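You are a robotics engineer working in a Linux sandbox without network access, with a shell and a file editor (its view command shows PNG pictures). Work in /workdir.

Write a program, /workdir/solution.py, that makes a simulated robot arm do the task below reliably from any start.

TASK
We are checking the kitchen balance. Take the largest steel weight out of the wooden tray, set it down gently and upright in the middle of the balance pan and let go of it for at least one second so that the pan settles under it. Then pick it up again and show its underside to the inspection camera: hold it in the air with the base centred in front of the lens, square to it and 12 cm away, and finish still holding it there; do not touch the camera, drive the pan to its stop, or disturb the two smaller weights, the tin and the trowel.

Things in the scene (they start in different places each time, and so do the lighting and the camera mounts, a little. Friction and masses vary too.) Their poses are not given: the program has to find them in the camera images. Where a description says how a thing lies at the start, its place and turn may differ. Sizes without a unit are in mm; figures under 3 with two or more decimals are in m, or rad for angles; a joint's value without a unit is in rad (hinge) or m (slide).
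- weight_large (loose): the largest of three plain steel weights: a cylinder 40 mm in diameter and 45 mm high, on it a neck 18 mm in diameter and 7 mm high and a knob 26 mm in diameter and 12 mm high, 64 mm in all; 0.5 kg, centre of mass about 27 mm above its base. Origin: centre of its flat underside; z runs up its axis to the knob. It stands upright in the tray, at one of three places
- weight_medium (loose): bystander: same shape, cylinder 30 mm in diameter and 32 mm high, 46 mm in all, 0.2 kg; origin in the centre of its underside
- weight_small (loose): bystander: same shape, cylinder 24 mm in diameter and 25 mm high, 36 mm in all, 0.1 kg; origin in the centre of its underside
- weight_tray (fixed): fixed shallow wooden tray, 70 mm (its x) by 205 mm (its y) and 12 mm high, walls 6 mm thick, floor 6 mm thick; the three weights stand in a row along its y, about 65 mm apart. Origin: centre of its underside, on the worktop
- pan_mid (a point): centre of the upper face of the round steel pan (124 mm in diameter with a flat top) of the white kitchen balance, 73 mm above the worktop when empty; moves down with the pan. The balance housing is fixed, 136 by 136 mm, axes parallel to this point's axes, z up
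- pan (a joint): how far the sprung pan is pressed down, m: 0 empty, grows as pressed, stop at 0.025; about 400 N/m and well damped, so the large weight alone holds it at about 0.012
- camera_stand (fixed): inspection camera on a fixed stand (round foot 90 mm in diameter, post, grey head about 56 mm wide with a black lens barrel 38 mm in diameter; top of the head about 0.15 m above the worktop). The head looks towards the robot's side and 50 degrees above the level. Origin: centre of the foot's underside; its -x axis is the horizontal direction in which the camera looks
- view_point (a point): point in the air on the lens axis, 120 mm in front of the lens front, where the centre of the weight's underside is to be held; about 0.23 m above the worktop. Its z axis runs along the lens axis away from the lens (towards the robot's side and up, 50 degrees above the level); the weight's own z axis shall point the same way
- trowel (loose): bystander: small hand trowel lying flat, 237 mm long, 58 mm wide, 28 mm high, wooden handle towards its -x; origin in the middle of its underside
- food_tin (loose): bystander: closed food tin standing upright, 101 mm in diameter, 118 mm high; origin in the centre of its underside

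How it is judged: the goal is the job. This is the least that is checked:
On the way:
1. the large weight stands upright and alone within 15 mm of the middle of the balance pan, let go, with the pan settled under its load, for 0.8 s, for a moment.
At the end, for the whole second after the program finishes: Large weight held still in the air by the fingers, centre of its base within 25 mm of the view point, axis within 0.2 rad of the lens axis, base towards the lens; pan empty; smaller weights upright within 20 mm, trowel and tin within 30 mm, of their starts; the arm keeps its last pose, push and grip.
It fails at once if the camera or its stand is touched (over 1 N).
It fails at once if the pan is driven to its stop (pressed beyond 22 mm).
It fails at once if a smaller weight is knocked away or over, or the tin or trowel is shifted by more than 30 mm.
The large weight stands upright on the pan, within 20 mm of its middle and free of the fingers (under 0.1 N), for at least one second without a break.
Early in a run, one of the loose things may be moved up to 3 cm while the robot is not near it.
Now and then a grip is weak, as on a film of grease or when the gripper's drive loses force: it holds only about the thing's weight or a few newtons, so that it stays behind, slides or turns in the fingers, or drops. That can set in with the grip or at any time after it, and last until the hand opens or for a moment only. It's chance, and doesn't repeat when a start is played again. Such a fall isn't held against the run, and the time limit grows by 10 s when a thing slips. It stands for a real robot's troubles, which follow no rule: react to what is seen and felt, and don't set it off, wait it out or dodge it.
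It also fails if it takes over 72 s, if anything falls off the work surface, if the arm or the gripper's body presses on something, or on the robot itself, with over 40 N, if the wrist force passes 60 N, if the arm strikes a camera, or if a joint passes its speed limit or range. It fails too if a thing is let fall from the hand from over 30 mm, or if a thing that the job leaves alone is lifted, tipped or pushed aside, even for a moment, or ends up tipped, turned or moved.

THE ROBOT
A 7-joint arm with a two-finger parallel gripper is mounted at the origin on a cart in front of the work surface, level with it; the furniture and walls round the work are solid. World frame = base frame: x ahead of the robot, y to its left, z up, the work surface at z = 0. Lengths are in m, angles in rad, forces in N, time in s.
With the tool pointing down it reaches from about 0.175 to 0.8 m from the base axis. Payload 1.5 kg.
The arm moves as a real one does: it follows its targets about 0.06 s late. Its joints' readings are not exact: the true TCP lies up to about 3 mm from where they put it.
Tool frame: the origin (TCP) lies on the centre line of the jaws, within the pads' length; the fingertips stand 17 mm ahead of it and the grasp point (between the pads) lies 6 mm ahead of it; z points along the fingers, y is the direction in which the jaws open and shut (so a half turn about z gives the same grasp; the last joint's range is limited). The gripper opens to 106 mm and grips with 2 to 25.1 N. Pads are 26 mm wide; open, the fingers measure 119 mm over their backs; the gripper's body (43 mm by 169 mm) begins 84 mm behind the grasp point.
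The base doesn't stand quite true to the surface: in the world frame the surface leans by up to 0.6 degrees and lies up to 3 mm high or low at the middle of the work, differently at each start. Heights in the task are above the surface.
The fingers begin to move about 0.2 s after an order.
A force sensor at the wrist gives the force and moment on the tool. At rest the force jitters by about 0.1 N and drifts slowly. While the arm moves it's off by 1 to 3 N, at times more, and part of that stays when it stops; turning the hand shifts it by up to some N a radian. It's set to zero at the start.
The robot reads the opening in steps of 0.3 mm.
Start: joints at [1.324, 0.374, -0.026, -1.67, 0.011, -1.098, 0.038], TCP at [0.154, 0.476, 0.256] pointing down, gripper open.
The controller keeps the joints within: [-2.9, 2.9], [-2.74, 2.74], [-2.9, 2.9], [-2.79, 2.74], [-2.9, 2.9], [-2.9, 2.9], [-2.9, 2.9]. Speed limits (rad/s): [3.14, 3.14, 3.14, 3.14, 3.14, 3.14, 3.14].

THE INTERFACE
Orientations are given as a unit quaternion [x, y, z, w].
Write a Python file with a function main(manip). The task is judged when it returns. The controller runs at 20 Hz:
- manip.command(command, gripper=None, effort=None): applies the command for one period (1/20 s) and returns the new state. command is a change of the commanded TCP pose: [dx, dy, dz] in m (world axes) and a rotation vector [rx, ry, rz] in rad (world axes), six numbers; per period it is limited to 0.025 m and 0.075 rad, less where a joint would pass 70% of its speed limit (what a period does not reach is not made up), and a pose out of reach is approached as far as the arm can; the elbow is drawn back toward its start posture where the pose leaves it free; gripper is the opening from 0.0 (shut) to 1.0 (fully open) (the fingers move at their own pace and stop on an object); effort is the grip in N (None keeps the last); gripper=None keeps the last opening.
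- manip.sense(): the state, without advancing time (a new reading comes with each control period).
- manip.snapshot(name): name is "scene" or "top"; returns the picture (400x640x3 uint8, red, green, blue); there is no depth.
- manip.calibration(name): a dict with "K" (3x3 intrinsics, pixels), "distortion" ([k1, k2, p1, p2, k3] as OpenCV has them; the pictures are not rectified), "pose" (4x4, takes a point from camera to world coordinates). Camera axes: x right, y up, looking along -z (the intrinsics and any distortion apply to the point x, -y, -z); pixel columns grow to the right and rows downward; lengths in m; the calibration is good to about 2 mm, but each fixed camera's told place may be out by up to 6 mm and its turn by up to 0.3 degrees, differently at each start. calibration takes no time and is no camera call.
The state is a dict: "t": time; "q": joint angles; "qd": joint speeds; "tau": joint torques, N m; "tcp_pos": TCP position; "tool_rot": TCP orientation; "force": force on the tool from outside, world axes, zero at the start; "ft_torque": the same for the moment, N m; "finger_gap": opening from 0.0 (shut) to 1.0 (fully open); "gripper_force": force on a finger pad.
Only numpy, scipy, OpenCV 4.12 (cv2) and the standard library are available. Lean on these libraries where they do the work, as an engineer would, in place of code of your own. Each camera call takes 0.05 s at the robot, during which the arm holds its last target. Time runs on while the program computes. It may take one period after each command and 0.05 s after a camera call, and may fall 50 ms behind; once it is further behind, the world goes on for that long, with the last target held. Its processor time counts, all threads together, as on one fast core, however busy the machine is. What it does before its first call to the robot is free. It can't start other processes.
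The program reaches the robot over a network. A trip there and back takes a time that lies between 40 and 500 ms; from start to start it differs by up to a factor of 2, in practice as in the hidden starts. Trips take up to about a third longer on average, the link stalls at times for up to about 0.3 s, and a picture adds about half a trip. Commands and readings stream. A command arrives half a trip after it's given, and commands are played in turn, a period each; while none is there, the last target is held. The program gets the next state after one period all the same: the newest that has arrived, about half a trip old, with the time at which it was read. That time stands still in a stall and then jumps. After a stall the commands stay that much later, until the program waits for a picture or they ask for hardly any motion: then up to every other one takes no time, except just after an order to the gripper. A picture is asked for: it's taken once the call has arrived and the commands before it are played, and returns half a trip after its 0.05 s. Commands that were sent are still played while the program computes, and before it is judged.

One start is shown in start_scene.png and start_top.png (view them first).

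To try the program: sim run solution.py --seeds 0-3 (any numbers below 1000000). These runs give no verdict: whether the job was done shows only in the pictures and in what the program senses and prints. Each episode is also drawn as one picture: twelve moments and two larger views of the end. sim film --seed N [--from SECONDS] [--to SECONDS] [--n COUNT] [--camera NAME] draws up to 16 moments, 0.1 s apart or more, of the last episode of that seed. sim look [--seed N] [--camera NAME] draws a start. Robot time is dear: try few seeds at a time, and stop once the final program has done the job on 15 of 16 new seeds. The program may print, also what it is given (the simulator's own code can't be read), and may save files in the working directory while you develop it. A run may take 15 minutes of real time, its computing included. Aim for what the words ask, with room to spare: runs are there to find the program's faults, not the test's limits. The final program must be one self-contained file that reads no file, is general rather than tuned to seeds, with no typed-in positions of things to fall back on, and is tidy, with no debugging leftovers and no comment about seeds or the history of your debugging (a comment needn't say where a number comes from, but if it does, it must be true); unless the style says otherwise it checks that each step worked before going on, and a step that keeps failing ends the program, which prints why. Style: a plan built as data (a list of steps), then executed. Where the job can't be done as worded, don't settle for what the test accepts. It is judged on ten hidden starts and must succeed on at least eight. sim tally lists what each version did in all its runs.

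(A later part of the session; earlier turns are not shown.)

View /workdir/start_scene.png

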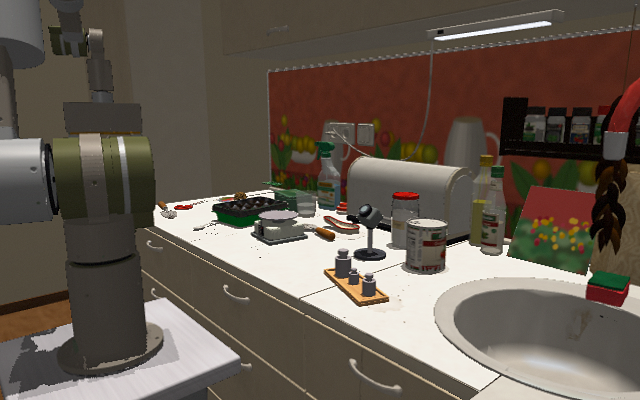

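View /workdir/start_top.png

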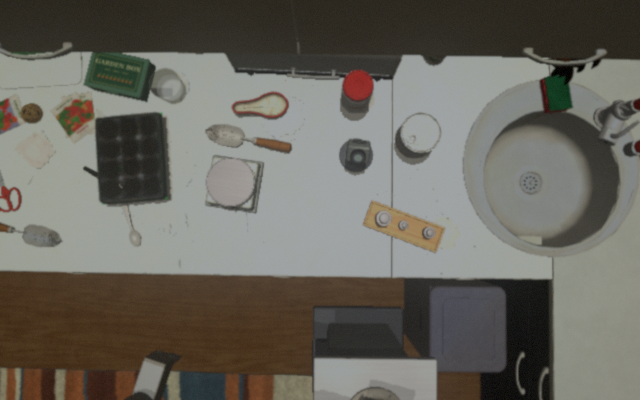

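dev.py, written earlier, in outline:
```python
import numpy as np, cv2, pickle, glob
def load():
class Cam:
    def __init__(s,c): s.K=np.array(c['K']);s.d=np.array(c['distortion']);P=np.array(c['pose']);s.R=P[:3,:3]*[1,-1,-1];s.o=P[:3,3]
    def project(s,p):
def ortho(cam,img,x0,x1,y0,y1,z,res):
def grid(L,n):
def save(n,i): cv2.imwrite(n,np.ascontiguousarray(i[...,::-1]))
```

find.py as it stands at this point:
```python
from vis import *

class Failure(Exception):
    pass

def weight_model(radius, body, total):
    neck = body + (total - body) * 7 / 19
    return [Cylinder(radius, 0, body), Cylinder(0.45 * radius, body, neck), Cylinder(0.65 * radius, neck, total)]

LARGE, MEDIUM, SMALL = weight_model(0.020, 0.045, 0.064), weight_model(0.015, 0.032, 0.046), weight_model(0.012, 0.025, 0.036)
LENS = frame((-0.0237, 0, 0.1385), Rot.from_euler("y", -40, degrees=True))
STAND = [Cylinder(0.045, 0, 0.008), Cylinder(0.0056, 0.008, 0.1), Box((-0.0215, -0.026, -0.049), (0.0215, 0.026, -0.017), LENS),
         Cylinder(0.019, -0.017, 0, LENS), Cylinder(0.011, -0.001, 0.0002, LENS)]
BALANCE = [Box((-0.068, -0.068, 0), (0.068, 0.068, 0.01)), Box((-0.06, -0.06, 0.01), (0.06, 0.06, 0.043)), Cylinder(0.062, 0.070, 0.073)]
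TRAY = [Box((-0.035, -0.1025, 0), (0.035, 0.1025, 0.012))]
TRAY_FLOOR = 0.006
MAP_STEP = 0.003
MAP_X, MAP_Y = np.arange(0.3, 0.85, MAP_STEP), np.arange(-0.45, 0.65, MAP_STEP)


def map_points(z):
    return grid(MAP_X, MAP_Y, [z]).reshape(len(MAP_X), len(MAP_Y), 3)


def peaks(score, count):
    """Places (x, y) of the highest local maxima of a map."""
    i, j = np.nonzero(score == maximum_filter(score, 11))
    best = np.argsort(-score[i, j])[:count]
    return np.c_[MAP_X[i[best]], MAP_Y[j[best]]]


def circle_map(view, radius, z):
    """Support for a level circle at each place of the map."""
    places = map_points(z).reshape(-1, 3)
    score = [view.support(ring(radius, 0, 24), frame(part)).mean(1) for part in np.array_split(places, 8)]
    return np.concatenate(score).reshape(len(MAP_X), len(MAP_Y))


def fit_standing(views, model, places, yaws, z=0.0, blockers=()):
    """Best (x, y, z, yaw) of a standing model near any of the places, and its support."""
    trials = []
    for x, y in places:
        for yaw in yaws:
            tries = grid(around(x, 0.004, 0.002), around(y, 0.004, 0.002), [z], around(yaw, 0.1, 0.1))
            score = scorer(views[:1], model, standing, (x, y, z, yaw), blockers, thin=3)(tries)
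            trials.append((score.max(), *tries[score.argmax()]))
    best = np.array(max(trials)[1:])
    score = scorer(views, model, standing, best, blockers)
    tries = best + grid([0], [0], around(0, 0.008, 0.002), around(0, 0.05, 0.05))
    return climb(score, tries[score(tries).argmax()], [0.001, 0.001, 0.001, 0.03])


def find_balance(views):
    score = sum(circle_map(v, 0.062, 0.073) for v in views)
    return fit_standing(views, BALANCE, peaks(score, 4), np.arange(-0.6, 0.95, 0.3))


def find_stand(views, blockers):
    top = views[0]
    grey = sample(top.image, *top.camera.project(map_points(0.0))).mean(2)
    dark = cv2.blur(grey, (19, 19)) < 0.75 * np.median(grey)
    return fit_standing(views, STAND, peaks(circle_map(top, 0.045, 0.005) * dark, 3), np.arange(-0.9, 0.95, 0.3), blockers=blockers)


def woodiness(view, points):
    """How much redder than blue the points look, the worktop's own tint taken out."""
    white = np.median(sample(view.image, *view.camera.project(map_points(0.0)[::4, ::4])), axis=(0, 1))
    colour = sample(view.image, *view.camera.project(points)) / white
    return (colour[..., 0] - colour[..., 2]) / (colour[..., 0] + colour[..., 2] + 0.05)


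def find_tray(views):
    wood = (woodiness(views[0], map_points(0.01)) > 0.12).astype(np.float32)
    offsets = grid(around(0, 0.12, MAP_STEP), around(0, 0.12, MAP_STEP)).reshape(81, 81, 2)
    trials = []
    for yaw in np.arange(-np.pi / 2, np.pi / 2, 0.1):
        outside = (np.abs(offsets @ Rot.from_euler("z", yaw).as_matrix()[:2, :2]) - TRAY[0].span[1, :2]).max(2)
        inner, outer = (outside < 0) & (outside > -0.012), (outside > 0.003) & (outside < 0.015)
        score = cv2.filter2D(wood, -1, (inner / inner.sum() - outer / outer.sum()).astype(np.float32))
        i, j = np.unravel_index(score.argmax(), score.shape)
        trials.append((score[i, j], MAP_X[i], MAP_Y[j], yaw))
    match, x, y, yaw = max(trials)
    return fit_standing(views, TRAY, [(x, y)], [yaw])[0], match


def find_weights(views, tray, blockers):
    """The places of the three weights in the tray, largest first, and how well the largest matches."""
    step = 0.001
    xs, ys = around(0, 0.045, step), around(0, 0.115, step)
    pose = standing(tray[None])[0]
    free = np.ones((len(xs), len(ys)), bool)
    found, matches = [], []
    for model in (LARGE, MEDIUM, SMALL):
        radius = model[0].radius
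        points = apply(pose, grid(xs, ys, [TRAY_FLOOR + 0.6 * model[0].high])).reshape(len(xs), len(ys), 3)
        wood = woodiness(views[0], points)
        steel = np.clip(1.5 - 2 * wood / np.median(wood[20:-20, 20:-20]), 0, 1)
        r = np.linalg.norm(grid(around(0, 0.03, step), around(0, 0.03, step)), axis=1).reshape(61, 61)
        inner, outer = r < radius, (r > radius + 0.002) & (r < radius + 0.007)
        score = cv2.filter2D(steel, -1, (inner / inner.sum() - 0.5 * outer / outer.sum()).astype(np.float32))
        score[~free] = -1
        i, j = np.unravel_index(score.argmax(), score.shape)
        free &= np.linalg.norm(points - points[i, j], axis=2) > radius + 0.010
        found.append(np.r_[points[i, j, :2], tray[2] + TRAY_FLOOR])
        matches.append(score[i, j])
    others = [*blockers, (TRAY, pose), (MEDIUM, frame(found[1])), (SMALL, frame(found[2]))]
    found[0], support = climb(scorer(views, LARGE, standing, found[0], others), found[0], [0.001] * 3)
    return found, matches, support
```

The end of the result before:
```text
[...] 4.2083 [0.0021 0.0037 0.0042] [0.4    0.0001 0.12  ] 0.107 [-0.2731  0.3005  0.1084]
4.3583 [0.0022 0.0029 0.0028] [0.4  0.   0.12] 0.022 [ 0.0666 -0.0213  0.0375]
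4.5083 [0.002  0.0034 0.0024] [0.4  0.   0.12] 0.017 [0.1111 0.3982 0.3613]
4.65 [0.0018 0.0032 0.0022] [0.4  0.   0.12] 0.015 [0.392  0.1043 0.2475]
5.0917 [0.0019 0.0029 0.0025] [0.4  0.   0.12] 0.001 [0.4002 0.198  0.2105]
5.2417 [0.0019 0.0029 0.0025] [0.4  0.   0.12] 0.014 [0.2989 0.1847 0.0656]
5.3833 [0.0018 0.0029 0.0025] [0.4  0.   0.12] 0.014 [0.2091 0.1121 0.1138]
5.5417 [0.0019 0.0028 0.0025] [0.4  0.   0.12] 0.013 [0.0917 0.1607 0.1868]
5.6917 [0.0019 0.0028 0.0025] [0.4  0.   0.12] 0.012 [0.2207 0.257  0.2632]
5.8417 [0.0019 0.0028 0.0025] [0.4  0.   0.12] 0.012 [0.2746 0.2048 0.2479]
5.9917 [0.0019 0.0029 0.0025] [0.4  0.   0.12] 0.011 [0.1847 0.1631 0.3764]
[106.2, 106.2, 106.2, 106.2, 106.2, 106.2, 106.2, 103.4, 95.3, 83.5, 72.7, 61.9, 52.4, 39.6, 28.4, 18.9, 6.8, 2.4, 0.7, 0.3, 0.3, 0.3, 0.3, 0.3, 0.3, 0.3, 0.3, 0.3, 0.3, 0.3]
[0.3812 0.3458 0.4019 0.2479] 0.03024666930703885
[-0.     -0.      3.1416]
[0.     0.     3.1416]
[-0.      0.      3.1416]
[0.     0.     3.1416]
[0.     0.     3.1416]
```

```bash
cd /workdir; cat > solution.py <<'E'
"""Weigh the largest steel weight on the kitchen balance, then show its underside to the inspection camera.

Things are found by fitting the edges of simple solid models to both cameras' pictures, after the cameras have
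been lined up with the robot by looking at its hand. The job is the list PLAN at the end of this file: each step
checks its own result and names the step to go back to if the check fails. Lengths are in m, forces in N.
"""
from collections import Counter, namedtuple

import cv2
import numpy as np
from scipy.ndimage import maximum_filter
from scipy.optimize import minimize
from scipy.spatial.transform import Rotation as Rot

cv2.setNumThreads(1)


class Failure(Exception):
    """A step's check failed."""


def require(condition, reason):
    if not condition:
        raise Failure(reason)

E
python3 - <<'E'
v=open('/workdir/vis.py').read()
v=v[v.index('UP = '):]
open('/workdir/solution.py','a').write('\n# ---------------------------------------------------------------- geometry and edge fitting\n\n'+v)
E
cat >> solution.py <<'E'


# ---------------------------------------------------------------- the things' shapes

def weight_model(radius, body, total):
    neck = body + (total - body) * 7 / 19
    return [Cylinder(radius, 0, body), Cylinder(0.45 * radius, body, neck), Cylinder(0.65 * radius, neck, total)]


def hand_model(gap):
    """Body, finger carriages and fingers in the tool frame."""
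    parts = [Box((-0.0215, -0.0845, -0.152), (0.0215, 0.0845, -0.079))]
    for pose in (frame(), frame(rot=yawed(np.pi))):
        parts += [Box((-0.02, gap / 2, -0.079), (0.02, gap / 2 + 0.03, -0.071), pose),
                  Box((-0.013, gap / 2, -0.071), (0.013, gap / 2 + 0.0065, FINGERTIP), pose)]
    return parts


def yawed(angle):
    return Rot.from_rotvec(angle * UP)


# Sizes that the task does not state were measured in the pictures.
LARGE = weight_model(0.020, 0.045, 0.064)
MEDIUM = weight_model(0.015, 0.032, 0.046)
SMALL = weight_model(0.012, 0.025, 0.036)
LENS = frame((-0.0237, 0, 0.1385), Rot.from_euler("y", -40, degrees=True))     # lens front, z along its axis
STAND = [Cylinder(0.045, 0, 0.008), Cylinder(0.0056, 0.008, 0.1),
         Box((-0.0215, -0.026, -0.049), (0.0215, 0.026, -0.017), LENS),
         Cylinder(0.019, -0.017, 0, LENS), Cylinder(0.011, -0.001, 0.0002, LENS)]
PAN_RADIUS, PAN_HEIGHT, PAN_STIFFNESS = 0.062, 0.073, 400.0
BALANCE = [Box((-0.068, -0.068, 0), (0.068, 0.068, 0.0085)), Box((-0.058, -0.058, 0.0085), (0.058, 0.058, 0.045)),
           Cylinder(PAN_RADIUS, 0.070, PAN_HEIGHT)]
TRAY, TRAY_FLOOR = [Box((-0.035, -0.1025, 0), (0.035, 0.1025, 0.012))], 0.006
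TIN = [Cylinder(0.0505, 0, 0.118)]
WRIST = [Cylinder(0.03, -0.4, -0.152)]
VIEW_DISTANCE = 0.12
FINGERTIP, FULL_GAP = 0.017, 0.106


# ---------------------------------------------------------------- finding things

MAP_STEP = 0.003
MAP_X, MAP_Y = np.arange(0.3, 0.87, MAP_STEP), np.arange(-0.45, 0.65, MAP_STEP)     # the worktop within reach


def map_points(z):
    return grid(MAP_X, MAP_Y, [z]).reshape(len(MAP_X), len(MAP_Y), 3)


def peaks(score, count):
    """Places (x, y) of the highest local maxima of a map."""
    i, j = np.nonzero(score == maximum_filter(score, 11))
    best = np.argsort(-score[i, j])[:count]
    return np.c_[MAP_X[i[best]], MAP_Y[j[best]]]


def circle_map(view, radius, z):
    """Support for a level circle at each place of the map."""
    parts = np.array_split(map_points(z).reshape(-1, 3), 8)
    score = [view.support(ring(radius, 0, 24), frame(part)).mean(1) for part in parts]
    return np.concatenate(score).reshape(len(MAP_X), len(MAP_Y))


def fit_standing(views, model, places, yaws, blockers=()):
    """Best pose of a model standing on the worktop near any of the places and yaws, and its support."""
    trials = []
    for x, y in places:
        for yaw in yaws:
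            tries = grid(around(x, 0.004, 0.002), around(y, 0.004, 0.002), [0], around(yaw, 0.1, 0.1))
            score = scorer(views[:1], model, standing, (x, y, 0, yaw), blockers, thin=3)(tries)
            trials.append((score.max(), *tries[score.argmax()]))
    best = np.array(max(trials)[1:])
    score = scorer(views, model, standing, best, blockers)
    tries = best + grid([0], [0], around(0, 0.008, 0.002), around(0, 0.05, 0.05))
    best, support = climb(score, tries[score(tries).argmax()], [0.001, 0.001, 0.001, 0.03])
    return standing(best[None])[0], support


def find_balance(views):
    score = sum(circle_map(v, PAN_RADIUS, PAN_HEIGHT) for v in views)
    return fit_standing(views, BALANCE, peaks(score, 4), np.arange(-0.6, 0.95, 0.3))


def find_stand(views, blockers):
    top = views[0]
    grey = sample(top.image, *top.camera.project(map_points(0.0))).mean(2)
    dark = cv2.blur(grey, (19, 19)) < 0.8 * np.median(grey)
    places = peaks(circle_map(top, STAND[0].radius, 0.005) * dark, 3)
    return fit_standing(views, STAND, places, np.arange(-0.9, 0.95, 0.3), blockers)


def find_tin(views):
    score = sum(circle_map(v, TIN[0].radius, TIN[0].high) for v in views)
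    return max((fit_standing(views, TIN, [place], [0]) for place in peaks(score, 3)), key=lambda fit: fit[1])


def woodiness(view, points):
    """How much redder than blue the points look, the worktop's own tint taken out."""
    white = np.median(sample(view.image, *view.camera.project(map_points(0.0)[::4, ::4])), axis=(0, 1))
    colour = sample(view.image, *view.camera.project(points)) / white
    return (colour[..., 0] - colour[..., 2]) / (colour[..., 0] + colour[..., 2] + 0.05)


def find_tray(views):
    """The tray's pose, and how well a wooden rim of its size matches there (0..1)."""
    wood = (woodiness(views[0], map_points(0.01)) > 0.12).astype(np.float32)
    offsets = grid(around(0, 0.12, MAP_STEP), around(0, 0.12, MAP_STEP)).reshape(81, 81, 2)
    trials = []
    for yaw in np.arange(-np.pi / 2, np.pi / 2, 0.1):
        outside = (np.abs(offsets @ yawed(yaw).as_matrix()[:2, :2]) - TRAY[0].span[1, :2]).max(2)
        inner, outer = (outside < 0) & (outside > -0.012), (outside > 0.003) & (outside < 0.015)
        score = cv2.filter2D(wood, -1, (inner / inner.sum() - outer / outer.sum()).astype(np.float32))
        i, j = np.unravel_index(score.argmax(), score.shape)
        trials.append((score[i, j], MAP_X[i], MAP_Y[j], yaw))
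    match, x, y, yaw = max(trials)
    return fit_standing(views, TRAY, [(x, y)], [yaw])[0], match


def find_in_tray(top, tray):
    """Poses of the three weights as steel discs on wood, largest first, and how well the largest matches (0..1)."""
    xs, ys = around(0, 0.045, 0.001), around(0, 0.115, 0.001)
    r = np.linalg.norm(grid(around(0, 0.03, 0.001), around(0, 0.03, 0.001)), axis=1).reshape(61, 61)
    free = np.ones((len(xs), len(ys)), bool)
    poses, matches = [], []
    for body, _, _ in (LARGE, MEDIUM, SMALL):
        points = apply(tray, grid(xs, ys, [TRAY_FLOOR + 0.6 * body.high])).reshape(len(xs), len(ys), 3)
        wood = woodiness(top, points)
        steel = np.clip(1.5 - 2 * wood / np.median(wood[20:-20, 20:-20]), 0, 1)
        inner, outer = r < body.radius, (r > body.radius + 0.002) & (r < body.radius + 0.007)
        score = cv2.filter2D(steel, -1, (inner / inner.sum() - 0.5 * outer / outer.sum()).astype(np.float32))
        i, j = np.unravel_index(np.where(free, score, -1).argmax(), score.shape)
        free &= np.linalg.norm(points - points[i, j], axis=2) > body.radius + 0.010
        poses.append(frame((*points[i, j, :2], tray[2, 3] + TRAY_FLOOR)))
        matches.append(score[i, j])
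    return poses, matches[0]


def fit_upright(views, place, reach, blockers):
    """Pose and support of the large weight standing within reach of a place."""
    tries = place + grid(around(0, reach, 0.002), around(0, reach, 0.002), around(0, 0.004, 0.002))
    score = scorer(views, LARGE, standing, place, blockers)
    best, support = climb(score, tries[score(tries).argmax()], [0.001] * 3)
    return frame(best), support


def fit_in_hand(views, tool, gap, grip):
    """The weight's pose in the tool frame and its support. From grip it may have slid between the pads
    (along the tool's x and z) or turned about the jaw axis."""
    def pose_of(params):
        moved = frame(params[:, :3], Rot.from_rotvec(params[:, 3:] * [0, 1, 0]))
        return tool @ moved @ grip

    blockers = [(hand_model(gap) + WRIST, tool)]
    trials = []
    for slide in np.arange(0, 0.045, 0.008):
        tries = grid(around(0, 0.008, 0.002), [0], around(slide, 0.004, 0.002), around(0, 0.45, 0.15))
        score = scorer(views, LARGE, pose_of, (0, 0, slide, 0), blockers, thin=2)(tries) - 0.1 * np.abs(tries[:, 3])
        trials.append((score.max(), *tries[score.argmax()]))
    best = np.array(max(trials)[1:])
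    score = scorer(views, LARGE, pose_of, best, blockers)
    best, support = climb(lambda p: score(p) - 2e3 * p[:, 1] ** 2, best, [0.001, 0.0005, 0.001, 0.03])
    return np.linalg.inv(tool) @ pose_of(best[None] * [1, 0, 1, 1])[0], support


def line_up(view, tool, gap):
    """Shift a camera's picture so that the hand appears where the joints put it; returns the support."""
    edges = visible_edges(hand_model(gap), tool, view.camera.eye, [(WRIST, tool)])

    def score(shifts):
        return view.support(edges, tool[None], shifts).mean(1)

    tries = grid(around(0, 8, 0.5), around(0, 8, 0.5))
    shift, support = climb(score, tries[score(tries).argmax()], [0.3, 0.3])
    view.camera.shift = view.camera.shift + shift
    return support


# ---------------------------------------------------------------- the arm

PERIOD = 0.05
Pace = namedtuple("Pace", "speed acceleration spin")
FREE, LOADED, GENTLE = Pace(0.35, 1.0, 1.0), Pace(0.22, 0.5, 0.7), Pace(0.05, 0.25, 0.4)
DOWN = Rot.from_matrix([[0, 1, 0], [1, 0, 0], [0, 0, -1]])      # tool pointing down, jaws along the world's x


def position(pose):
    return pose[:3, 3]


def rotation(pose):
    return Rot.from_matrix(pose[:3, :3])


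def shifted(pose, offset):
    return frame(offset) @ pose


def at_height(pose, z):
    return shifted(pose, (z - pose[2, 3]) * UP)


def apart(a, b):
    """Distance between two poses' places and angle between their z axes."""
    return np.linalg.norm(position(a) - position(b)), np.arccos(np.clip(a[:3, 2] @ b[:3, 2], -1, 1))


class Arm:
    def __init__(self, manip):
        self.manip = manip
        self.state = manip.sense()
        self.target = self.pose
        self.cameras = {name: Camera(manip.calibration(name)) for name in ("top", "scene")}

    @property
    def pose(self):
        return frame(self.state["tcp_pos"], Rot.from_quat(self.state["tool_rot"]))

    @property
    def gap(self):
        return self.state["finger_gap"] * FULL_GAP

    def tick(self, step=np.zeros(6), **gripper):
        self.state = self.manip.command(step, **gripper)
        self.target = frame(position(self.target) + step[:3], Rot.from_rotvec(step[3:]) * rotation(self.target))

    def wait(self, seconds):
        """Hold still for a time on the robot's clock; returns the mean force felt."""
        end, forces = self.state["t"] + seconds, []
        while self.state["t"] < end:
            self.tick()
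            forces.append(self.state["force"])
        return np.mean(forces, axis=0)

    def glide(self, pose, pace, watch=None):
        """Send a smooth straight move. watch is called each period and may raise Failure."""
        way = np.r_[position(pose) - position(self.target), (rotation(pose) * rotation(self.target).inv()).as_rotvec()]
        length, angle = np.linalg.norm(way[:3]), np.linalg.norm(way[3:])
        time = np.pi / 2 * max(length / pace.speed, angle / pace.spin, np.sqrt(2 * length / pace.acceleration),
                               np.sqrt(angle / pace.spin / 2), 0.1)
        for share in np.diff(-np.cos(np.linspace(0, np.pi, int(np.ceil(time / PERIOD)) + 1)) / 2):
            before = self.state["t"]
            self.tick(share * way)
            while self.state["t"] == before and share * length < PERIOD * GENTLE.speed:
                self.tick()           # near things, do not run ahead of a stalled link
            if watch:
                watch()

    def settle(self):
        """Wait until the commands have been played out and the arm stands still."""
        start = self.state["t"]
        last, still_since = self.pose, start
        while self.state["t"] < start + 2:
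            self.tick()
            distance, angle = apart(self.pose, last)
            if distance > 0.0004 or angle > 0.003:
                last, still_since = self.pose, self.state["t"]
            arrived = apart(self.pose, self.target)[0] < 0.0015
            if self.state["t"] - still_since > (0.12 if arrived else 0.7):
                break
        self.target = self.pose

    def move(self, pose, pace, watch=None):
        """Go to a pose and check that the tool got there."""
        for _ in range(3):
            self.glide(pose, pace, watch)
            self.settle()
            distance, angle = apart(self.pose, pose)
            if distance < 0.0015 and angle < 0.01:
                return
        require(distance < 0.004 and angle < 0.04, f"the tool stays {distance * 1000:.0f} mm from its target")

    def set_jaws(self, gap, effort=None):
        """Order an opening and wait until the fingers are there or have stopped on something."""
        self.tick(gripper=gap / FULL_GAP, effort=effort)
        start = self.state["t"]
        first = last = self.gap
        still_since = start
        while self.state["t"] < start + 2 and abs(self.gap - gap) > 0.002:
            self.tick()
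            if abs(self.gap - last) > 0.0004:
                last, still_since = self.gap, self.state["t"]
            if last != first and self.state["t"] - still_since > 0.25:
                break

    def look(self, *names):
        views = [View(self.cameras[name], self.manip.snapshot(name)) for name in names or self.cameras]
        self.state = self.manip.sense()
        return views


def wrist_turn(tool):
    """Roughly the last joint's angle for a tool pose that points downward."""
    bearing = np.arctan2(tool[1, 3], tool[0, 3])
    return np.angle(np.exp(1j * (bearing - np.arctan2(tool[1, 1], tool[0, 1]) - np.pi / 2)))


# ---------------------------------------------------------------- the steps

OPEN_GAP, GRIP_FORCE = 0.072, 25.0
TIP_HEIGHT = 0.013       # of the fingertips above the weight's base
CARRY_HEIGHT = 0.10      # of the weight's base above the worktop
CLEAR_HEIGHT = 0.19      # of the empty tool: the fingers pass over everything near the work
WEIGHT_FORCE = 4.9


class Job:
    """What is known about the scene, and the steps that act on it."""

    def __init__(self, manip):
        self.arm = Arm(manip)
        self.reference = None                        # pictures of the undisturbed scene
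        self.balance = self.stand = self.tray = self.tin = None
        self.bystanders = []                         # (model, pose) of the smaller weights
        self.weight = None                           # last known pose of the large weight
        self.grip = None                             # its pose in the tool frame while it is held
        self.load = WEIGHT_FORCE
        self.empty_force = np.zeros(3)

    @property
    def pan(self):
        return position(self.balance) + PAN_HEIGHT * UP

    @property
    def view_point(self):
        return self.stand @ LENS @ frame(VIEW_DISTANCE * UP)

    @property
    def things(self):
        return [(BALANCE, self.balance), (STAND, self.stand), (TRAY, self.tray), *self.bystanders]

    def clearance(self, tool, gap):
        """Least distance between the hand at a pose and the things round it."""
        points = np.concatenate([apply(tool @ part.pose, p[::3]) for part in hand_model(gap) for p, _ in part.edges(UP)])
        posts = [(self.stand, 0.045, 0.15), (self.tin, TIN[0].radius, TIN[0].high)]
        posts += [(pose, model[0].radius, model[2].high) for model, pose in self.bystanders]
        gaps = []
        for pose, radius, height in posts:
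            offset = points - position(pose)
            gaps.append(np.maximum(np.hypot(offset[:, 0], offset[:, 1]) - radius, offset[:, 2] - height).min())
        return min(gaps)

    def best_tool(self, candidates, gap):
        """Of (cost, tool pose) pairs, the cheapest pose that leaves room round the hand and suits the wrist."""
        def total(candidate):
            cost, tool = candidate
            turn = wrist_turn(tool)
            return (cost + 300 * max(0, 0.02 - self.clearance(tool, gap)) + 20 * max(0, abs(turn) - 2.6)
                    + 0.1 * abs(turn - wrist_turn(self.arm.target)))

        tool = min(candidates, key=total)[1]
        require(self.clearance(tool, gap) > 0.004, "no room for the hand")
        return tool

    def hand_for(self, weight):
        """Tool pose that puts the held weight at a pose, turned about its own axis as suits the hand."""
        candidates = [(abs(np.sin(roll)), weight @ frame(rot=yawed(roll)) @ np.linalg.inv(self.grip))
                      for roll in np.arange(24) * np.pi / 12]
        return self.best_tool(candidates, self.arm.gap)

    def watch_grip(self):
        require(abs(self.arm.gap - self.held_gap) < 0.002, "the weight slipped in the fingers")

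    def see_grip(self):
        """Measure how the weight sits in the fingers; returns how far it has slid and turned."""
        views = self.arm.look("scene")
        before = self.grip
        self.grip, support = fit_in_hand(views, self.arm.pose, self.arm.gap, before)
        print("   grip", position(self.grip).round(4), np.round(apart(self.grip, before), 4), round(support, 2))
        return apart(self.grip, before)

    def line_up_cameras(self):
        arm = self.arm
        self.reference = self.reference or arm.look()
        below_camera = (*arm.cameras["top"].eye[:2], 0.24)
        arm.move(frame(below_camera, Rot.from_euler("y", -0.55) * DOWN), FREE)
        for view in arm.look():
            support = line_up(view, arm.pose, arm.gap)
            print("   shift", view.camera.shift.round(2), round(support, 2))
            require(support > 0.2, "the hand is not recognised in the pictures")

    def find_fixtures(self):
        self.balance, support = find_balance(self.reference)
        require(support > 0.3, "the balance is not found")
        self.stand, support = find_stand(self.reference, [(BALANCE, self.balance)])
        require(support > 0.3, "the inspection camera is not found")
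        self.tray, match = find_tray(self.reference)
        require(match > 0.55, "the tray is not found")
        self.weight = find_in_tray(self.reference[0], self.tray)[0][0]
        print("   fixtures", position(self.balance).round(4), position(self.stand).round(4), position(self.tray).round(4))

    def stand_aside(self):
        """Open the hand and take it out of both cameras' sight of the weight."""
        arm = self.arm
        if abs(arm.gap - OPEN_GAP) > 0.003:
            arm.set_jaws(OPEN_GAP)
        self.grip = None
        if arm.target[2, 3] < CLEAR_HEIGHT - 0.02:
            arm.glide(at_height(arm.target, CLEAR_HEIGHT), FREE)
        aside = frame((max(0.27, self.weight[0, 3] - 0.18), self.weight[1, 3], CLEAR_HEIGHT), DOWN)
        arm.move(aside, FREE)

    def find_weight(self):
        views = self.arm.look()
        self.tin, s = find_tin(views)
        (large, medium, small), match = find_in_tray(views[0], self.tray)
        self.bystanders = [(MEDIUM, medium), (SMALL, small)]
        self.weight, support = fit_upright(views, position(large), 0.002, self.things)
        print("   weight", position(self.weight).round(4), round(match, 2), round(support, 2), "tin", position(self.tin).round(3), round(s, 2))
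        require(match > 0.8 and support > 0.18, "the large weight is not found")

    def grasp(self):
        arm = self.arm
        on_pan = np.linalg.norm(position(self.weight)[:2] - self.pan[:2]) < PAN_RADIUS
        jaws = rotation(self.stand if on_pan else self.tray)
        place = position(self.weight) + (TIP_HEIGHT + FINGERTIP) * UP
        tool = self.best_tool([(abs(np.sin(a)), frame(place, yawed(a) * jaws * DOWN)) for a in np.arange(24) * np.pi / 12], OPEN_GAP)
        arm.glide(at_height(tool, CLEAR_HEIGHT), FREE)
        arm.move(shifted(tool, 0.062 * UP), FREE)
        seen, support = fit_upright(arm.look("scene"), position(self.weight), 0.03, self.things + [(hand_model(arm.gap), arm.pose)])
        print("   hover", (position(seen) - position(self.weight)).round(4), round(support, 2))
        rest = arm.wait(0.15)
        arm.move(tool, Pace(0.07, 0.3, 0.5), lambda: require(arm.state["force"][2] - rest[2] < 5, "the fingers met something"))
        self.empty_force = arm.wait(0.15)
        arm.set_jaws(0.0, GRIP_FORCE)
        print("   gap", round(arm.gap, 4), arm.state["gripper_force"])
        require(abs(arm.gap - 2 * LARGE[0].radius) < 0.003, "the fingers did not close on the weight")
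        self.held_gap = arm.gap
        self.grip = np.linalg.inv(arm.pose) @ frame(position(self.weight), rotation(tool) * DOWN.inv())
        self.grip[1, 3] = 0

    def lift(self):
        arm = self.arm
        start = arm.target
        arm.move(shifted(start, 0.02 * UP), GENTLE, self.watch_grip)
        load = self.empty_force[2] - arm.wait(0.15)[2]
        print("   load", round(load, 2))
        require(load > 2.5, "the weight stayed behind")
        self.load = load
        arm.glide(at_height(arm.target, CARRY_HEIGHT + self.grip[2, 3]), LOADED, self.watch_grip)

    def carry_to_pan(self):
        above = frame((*self.pan[:2], CARRY_HEIGHT + self.balance[2, 3]), rotation(self.stand))
        self.arm.move(self.hand_for(above), LOADED, self.watch_grip)
        self.see_grip()

    def set_down(self):
        arm = self.arm
        rest = arm.wait(0.15)[2]
        touching = self.hand_for(frame(self.pan, rotation(self.stand)))
        arm.move(shifted(touching, 0.005 * UP), GENTLE)
        hanging = arm.wait(0.2)[2]
        borne = 0.0
        for _ in range(6):
            way = np.clip((self.load - borne) / PAN_STIFFNESS, -0.004, 0.011)
            arm.move(shifted(arm.target, -way * UP), GENTLE)
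            borne = arm.wait(0.2)[2] - hanging
            print("   down", round(touching[2, 3] - arm.pose[2, 3], 4), round(borne, 2), round(hanging - rest, 2))
            if abs(self.load - borne) < 0.5:
                break
        require(abs(self.load - borne) < 0.5, "the pan does not take the weight")
        self.weight = arm.pose @ self.grip

    def check_on_pan(self):
        views = self.arm.look()
        self.weight, support = fit_upright(views, self.pan - self.load / PAN_STIFFNESS * UP, 0.02, [])
        print("   on pan", (position(self.weight) - self.pan).round(4), round(support, 2))

    def show(self):
        self.arm.move(self.hand_for(self.view_point), LOADED, self.watch_grip)
        self.see_grip()
        self.see_grip()
        self.arm.look()
        print("   shown", np.round(apart(self.arm.pose @ self.grip, self.view_point), 4), np.round(self.arm.state["q"], 2))


def main(manip):
    job = Job(manip)
    for step in [Job.line_up_cameras, Job.find_fixtures, Job.stand_aside, Job.find_weight, Job.grasp, Job.lift, Job.carry_to_pan,
                 Job.set_down, Job.stand_aside, Job.check_on_pan, Job.grasp, Job.lift, Job.show]:
        print(round(job.arm.state["t"], 1), step.__name__)
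        try:
            step(job)
        except Failure as e:
            print("FAIL", e)
            job.arm.wait(1.5)
            job.arm.look()
            job.stand_aside()
            job.arm.look()
            return
E
cat > wrap.txt <<'E'


_main = main
class _Log:
    def __init__(s,m): s.m=m;s.log=[];s.shots=[]
    def command(s,c,**k):
        st=s.m.command(c,**k);s.log.append((st,np.array(c),k));return st
    def sense(s): return s.m.sense()
    def calibration(s,n): return s.m.calibration(n)
    def snapshot(s,n):
        i=s.m.snapshot(n);s.shots.append((n,i,s.m.sense()));return i
def main(manip):
    import pickle
    L=_Log(manip)
    cal={n:manip.calibration(n) for n in('top','scene')}
    tag='%d'%(abs(cal['top']['pose'][0][3]*1e7)%1e5)
    print('log',tag)
    try: _main(L)
    finally: pickle.dump(dict(log=L.log,shots=L.shots,cal=cal),open('/workdir/data/r_%s.pkl'%tag,'wb'))
E
cat > go.sh <<'E'
cat solution.py ${2:-wrap.txt} > logged.py; sim run logged.py --seeds $1
E
bash go.sh 0-1
```

```text
seed 0: ran (18.07 s, 1.17 s of it while the program computed)
  peaks (forces smoothed over 0.04 s; joint_speed as a share of its limit): {'wrist_N': 13.96, 'joint_speed': 0.31}
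  printed:
    log 15862
    0.0 line_up_cameras
       shift [-1.4  -0.74] 0.51
       shift [-0.03 -4.72] 0.32
    5.0 find_fixtures
       fixtures [ 0.4766 -0.0131 -0.0042] [ 0.6904  0.1278 -0.0093] [ 0.5563  0.2867 -0.0074]
    5.0 stand_aside
    7.9 find_weight
       weight [ 0.5514  0.291  -0.0032] 0.97 0.32 tin [ 0.739 -0.112 -0.012] 0.55
    8.2 grasp
       hover [ 0.01    0.0186 -0.0019] 0.25
    FAIL the fingers met something
seed 1: ran (35.05 s, 1.25 s of it while the program computed)
  peaks (forces smoothed over 0.04 s; joint_speed as a share of its limit): {'wrist_N': 5.68, 'joint_speed': 0.29}
  printed:
    log 31685
    0.0 line_up_cameras
       shift [-3.99  3.04] 0.5
       shift [-0.19 -2.1 ] 0.39
    4.9 find_fixtures
       fixtures [ 0.5393  0.3772 -0.0058] [ 0.7038  0.2171 -0.0087] [ 0.5249 -0.0146 -0.0058]
    4.9 stand_aside
    7.7 find_weight
       weight [0.5486 0.0461 0.0008] 0.99 0.33 tin [0.423 0.2   0.003] 0.17
    8.0 grasp
       hover [ 0.0067  0.0121 -0.0045] 0.26
       gap 0.0396 25.005166232585907
    13.1 lift
       load 5.26
    15.0 carry_to_pan
       grip [ 0.0074 -0.      0.0273] [0.0075 0.179 ] 0.32
    17.9 set_down
       down 0.0057 4.19 0.21
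       down 0.0087 5.67 0.21
    21.1 stand_aside
    24.0 check_on_pan
       on pan [ 0.0033 -0.0019 -0.0112] 0.32
    24.3 grasp
       hover [ 0.0142  0.0283 -0.0041] 0.34
       gap 0.0396 24.99947816133499
    29.3 lift
       load 5.08
    30.9 show
       grip [ 0.0026 -0.      0.0309] [0.0025 0.0796] 0.39
       grip [0.003 0.    0.031] [0.0005 0.0052] 0.4
       shown [0.0031 0.0851] [ 0.78  0.47 -0.42 -1.91 -0.16 -0.12 -1.1 ]
seed 0 drawn, picture: /workdir/pics/film_19_0.png
seed 1 drawn, picture: /workdir/pics/film_19_1.png
2 run
```

```bash
cd /workdir; cat > t1.py <<'E'
import dev,pickle,sys
from solution import *
import vis
np.set_printoptions(precision=4,suppress=True,linewidth=200)
I=[]
for tag in ('15862','31685'):
    d=pickle.load(open(f'data/r_{tag}.pkl','rb'))
    C={n:Camera(c) for n,c in d['cal'].items()}
    for k,(n,im,s) in enumerate(d['shots']):
        T=frame(s['tcp_pos'],Rot.from_quat(s['tool_rot']));v=View(C[n],im);g=s['finger_gap']*.106
        if k in(2,3): line_up(v,T,g)
        if k in(2,3,5,6): I.append(dev.draw(v,[(hand_model(g),T)],4,60))
    if tag=='15862':
        for s,c,k in d['log']:
            if 11<s['t']<13.5: print(s['t'],s['tcp_pos'],s['force'],c[2].round(4),s['finger_gap']*.106)
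dev.save('a.png',dev.grid(I,4))
E
python3 t1.py
```

View /workdir/a.png

View /workdir/pics/film_19_1.png

```text
11.0333 [0.551  0.2907 0.0886] [-1.2302 -0.0156  0.0271] 0.0 0.07200758633704471
11.0833 [0.551  0.2908 0.0886] [-1.1991 -0.0528 -0.2043] -0.0002 0.07200758633704471
11.1333 [0.551  0.2907 0.0886] [-1.2072 -0.1432 -0.1019] -0.0006 0.07200758633704471
11.1833 [0.5511 0.2907 0.0886] [-1.3353  0.0977 -0.2331] -0.001 0.07200758633704471
11.2333 [0.5512 0.2908 0.0884] [-1.3493  0.2584 -0.1329] -0.0013 0.07200758633704471
11.2833 [0.5514 0.2909 0.0882] [-1.6368 -0.1083  0.0633] -0.0017 0.07200758633704471
11.3333 [0.5517 0.291  0.0873] [-1.6579 -0.0902  0.0975] -0.002 0.07200758633704471
11.3833 [0.5516 0.291  0.0855] [-1.433  -0.1865  0.1588] -0.0023 0.07200758633704471
11.4333 [0.5513 0.2909 0.0832] [-1.0871 -0.3423 -0.8006] -0.0026 0.07200758633704471
11.4833 [0.5512 0.2909 0.0806] [-1.3235  0.056  -0.7247] -0.0028 0.07200758633704471
11.5333 [0.5512 0.2908 0.0779] [-1.366  -0.2589  0.0015] -0.003 0.07200758633704471
11.5833 [0.5512 0.2908 0.0749] [-1.426   0.2131 -0.1491] -0.0032 0.07200758633704471
11.6333 [0.5512 0.2908 0.0718] [-1.4054 -0.4654  0.98  ] -0.0033 0.07200758633704471
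11.6833 [0.5511 0.2908 0.0686] [-1.1635 -0.7014  0.8059] -0.0034 0.07200758633704471
11.7333 [0.5511 0.2908 0.0652] [-0.4641 -0.7002  0.2999] -0.0035 0.07200758633704471
11.7833 [0.5511 0.2908 0.0617] [-0.8387 -0.5997  0.1425] -0.0035 0.07200758633704471
11.8333 [0.5511 0.2908 0.0582] [-1.6487 -0.4007 -0.1624] -0.0034 0.07200758633704471
11.8833 [0.5512 0.2908 0.0547] [-1.4311 -0.6623 -0.4169] -0.0033 0.07200758633704471
11.9333 [0.5512 0.2908 0.0513] [-0.2276 -0.5437  0.0759] -0.0032 0.07200758633704471
11.9833 [0.5512 0.2908 0.0479] [-0.939  -0.2504  0.0899] -0.003 0.07200758633704471
12.0333 [0.5512 0.2909 0.0447] [-1.3869 -0.5637 -0.5884] -0.0028 0.07200758633704471
12.0833 [0.5512 0.2909 0.0416] [-0.8964  0.1661 -0.1503] -0.0026 0.07200758633704471
12.1333 [0.5512 0.2909 0.0387] [-1.1005 -0.0908 -0.4125] -0.0023 0.07200758633704471
12.1833 [0.5512 0.2909 0.0361] [-1.0172  0.0527 -0.0169] -0.002 0.07200758633704471
12.2333 [0.5512 0.2909 0.0337] [-1.2856  0.189   0.2361] -0.0017 0.07200758633704471
12.2833 [0.5513 0.2909 0.0317] [-1.357   0.2819 -0.2842] -0.0013 0.07200758633704471
12.3333 [0.5513 0.2909 0.03  ] [-2.3076  0.3623  5.2005] -0.001 0.07200758633704471
12.3833 [0.5521 0.2912 0.0297] [-0.9181  0.3085  0.5563] 0.0 0.07200758633704471
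12.4333 [0.5524 0.2913 0.0284] [-1.243   0.2903  1.2052] 0.0 0.07200758633704471
12.4833 [0.5525 0.2912 0.0275] [0.178  0.5901 0.7659] 0.0 0.07200758633704471
12.5333 [0.5525 0.2912 0.0276] [ 0.7864  0.7512 -1.1732] 0.0 0.07200758633704471
12.5833 [0.5525 0.2912 0.0276] [ 0.7263  0.4619 -0.3196] 0.0 0.07200758633704471
12.6333 [0.5525 0.2912 0.0276] [0.5989 0.6366 0.0501] 0.0 0.07200758633704471
12.6833 [0.5525 0.2912 0.0276] [ 1.0279  0.5487 -0.588 ] 0.0 0.07200758633704471
12.7333 [0.5525 0.2912 0.0276] [ 1.0432  0.6817 -0.4043] 0.0 0.07200758633704471
12.7833 [0.5525 0.2912 0.0276] [ 1.3782  0.7562 -0.3344] 0.0 0.07200758633704471
12.8333 [0.5524 0.2912 0.0276] [ 1.6881  0.8128 -0.4622] 0.0 0.07200758633704471
12.8833 [0.5524 0.2912 0.0276] [ 1.9234  0.9153 -0.5076] 0.0 0.07200758633704471
12.9333 [0.5524 0.2912 0.0276] [ 2.0402  1.0009 -0.6356] 0.0 0.07200758633704471
12.9833 [0.5524 0.2912 0.0276] [ 2.32    1.0012 -0.5702] 0.0 0.07200758633704471
13.0333 [0.5524 0.2912 0.0276] [ 2.5984  1.0532 -0.6251] 0.0 0.07200758633704471
13.0833 [0.5524 0.2912 0.0276] [ 2.8536  1.1186 -0.6235] 0.0 0.07200758633704471
13.1333 [0.5524 0.2912 0.0276] [ 2.9735  1.2192 -0.5877] 0.0 0.07200758633704471
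13.1833 [0.5524 0.2912 0.0276] [ 3.2326  1.297  -0.7778] 0.0 0.07200758633704471
13.2333 [0.5524 0.2912 0.0276] [ 3.4955  1.3262 -0.8235] 0.0 0.07200758633704471
13.275 [0.5524 0.2912 0.0276] [ 3.6491  1.3104 -0.9707] 0.0 0.07200758633704471
13.3333 [0.5524 0.2912 0.0276] [ 3.8028  1.4129 -0.913 ] 0.0 0.07200758633704471
13.3833 [0.5524 0.2912 0.0276] [ 4.1057  1.4776 -0.9314] 0.0 0.07200758633704471
13.4333 [0.5524 0.2912 0.0276] [ 3.9456  1.5198 -0.7516] 0.0 0.07200758633704471
13.4833 [0.5524 0.2912 0.0276] [ 3.984   1.5438 -0.7982] 0.0 0.07200758633704471
```

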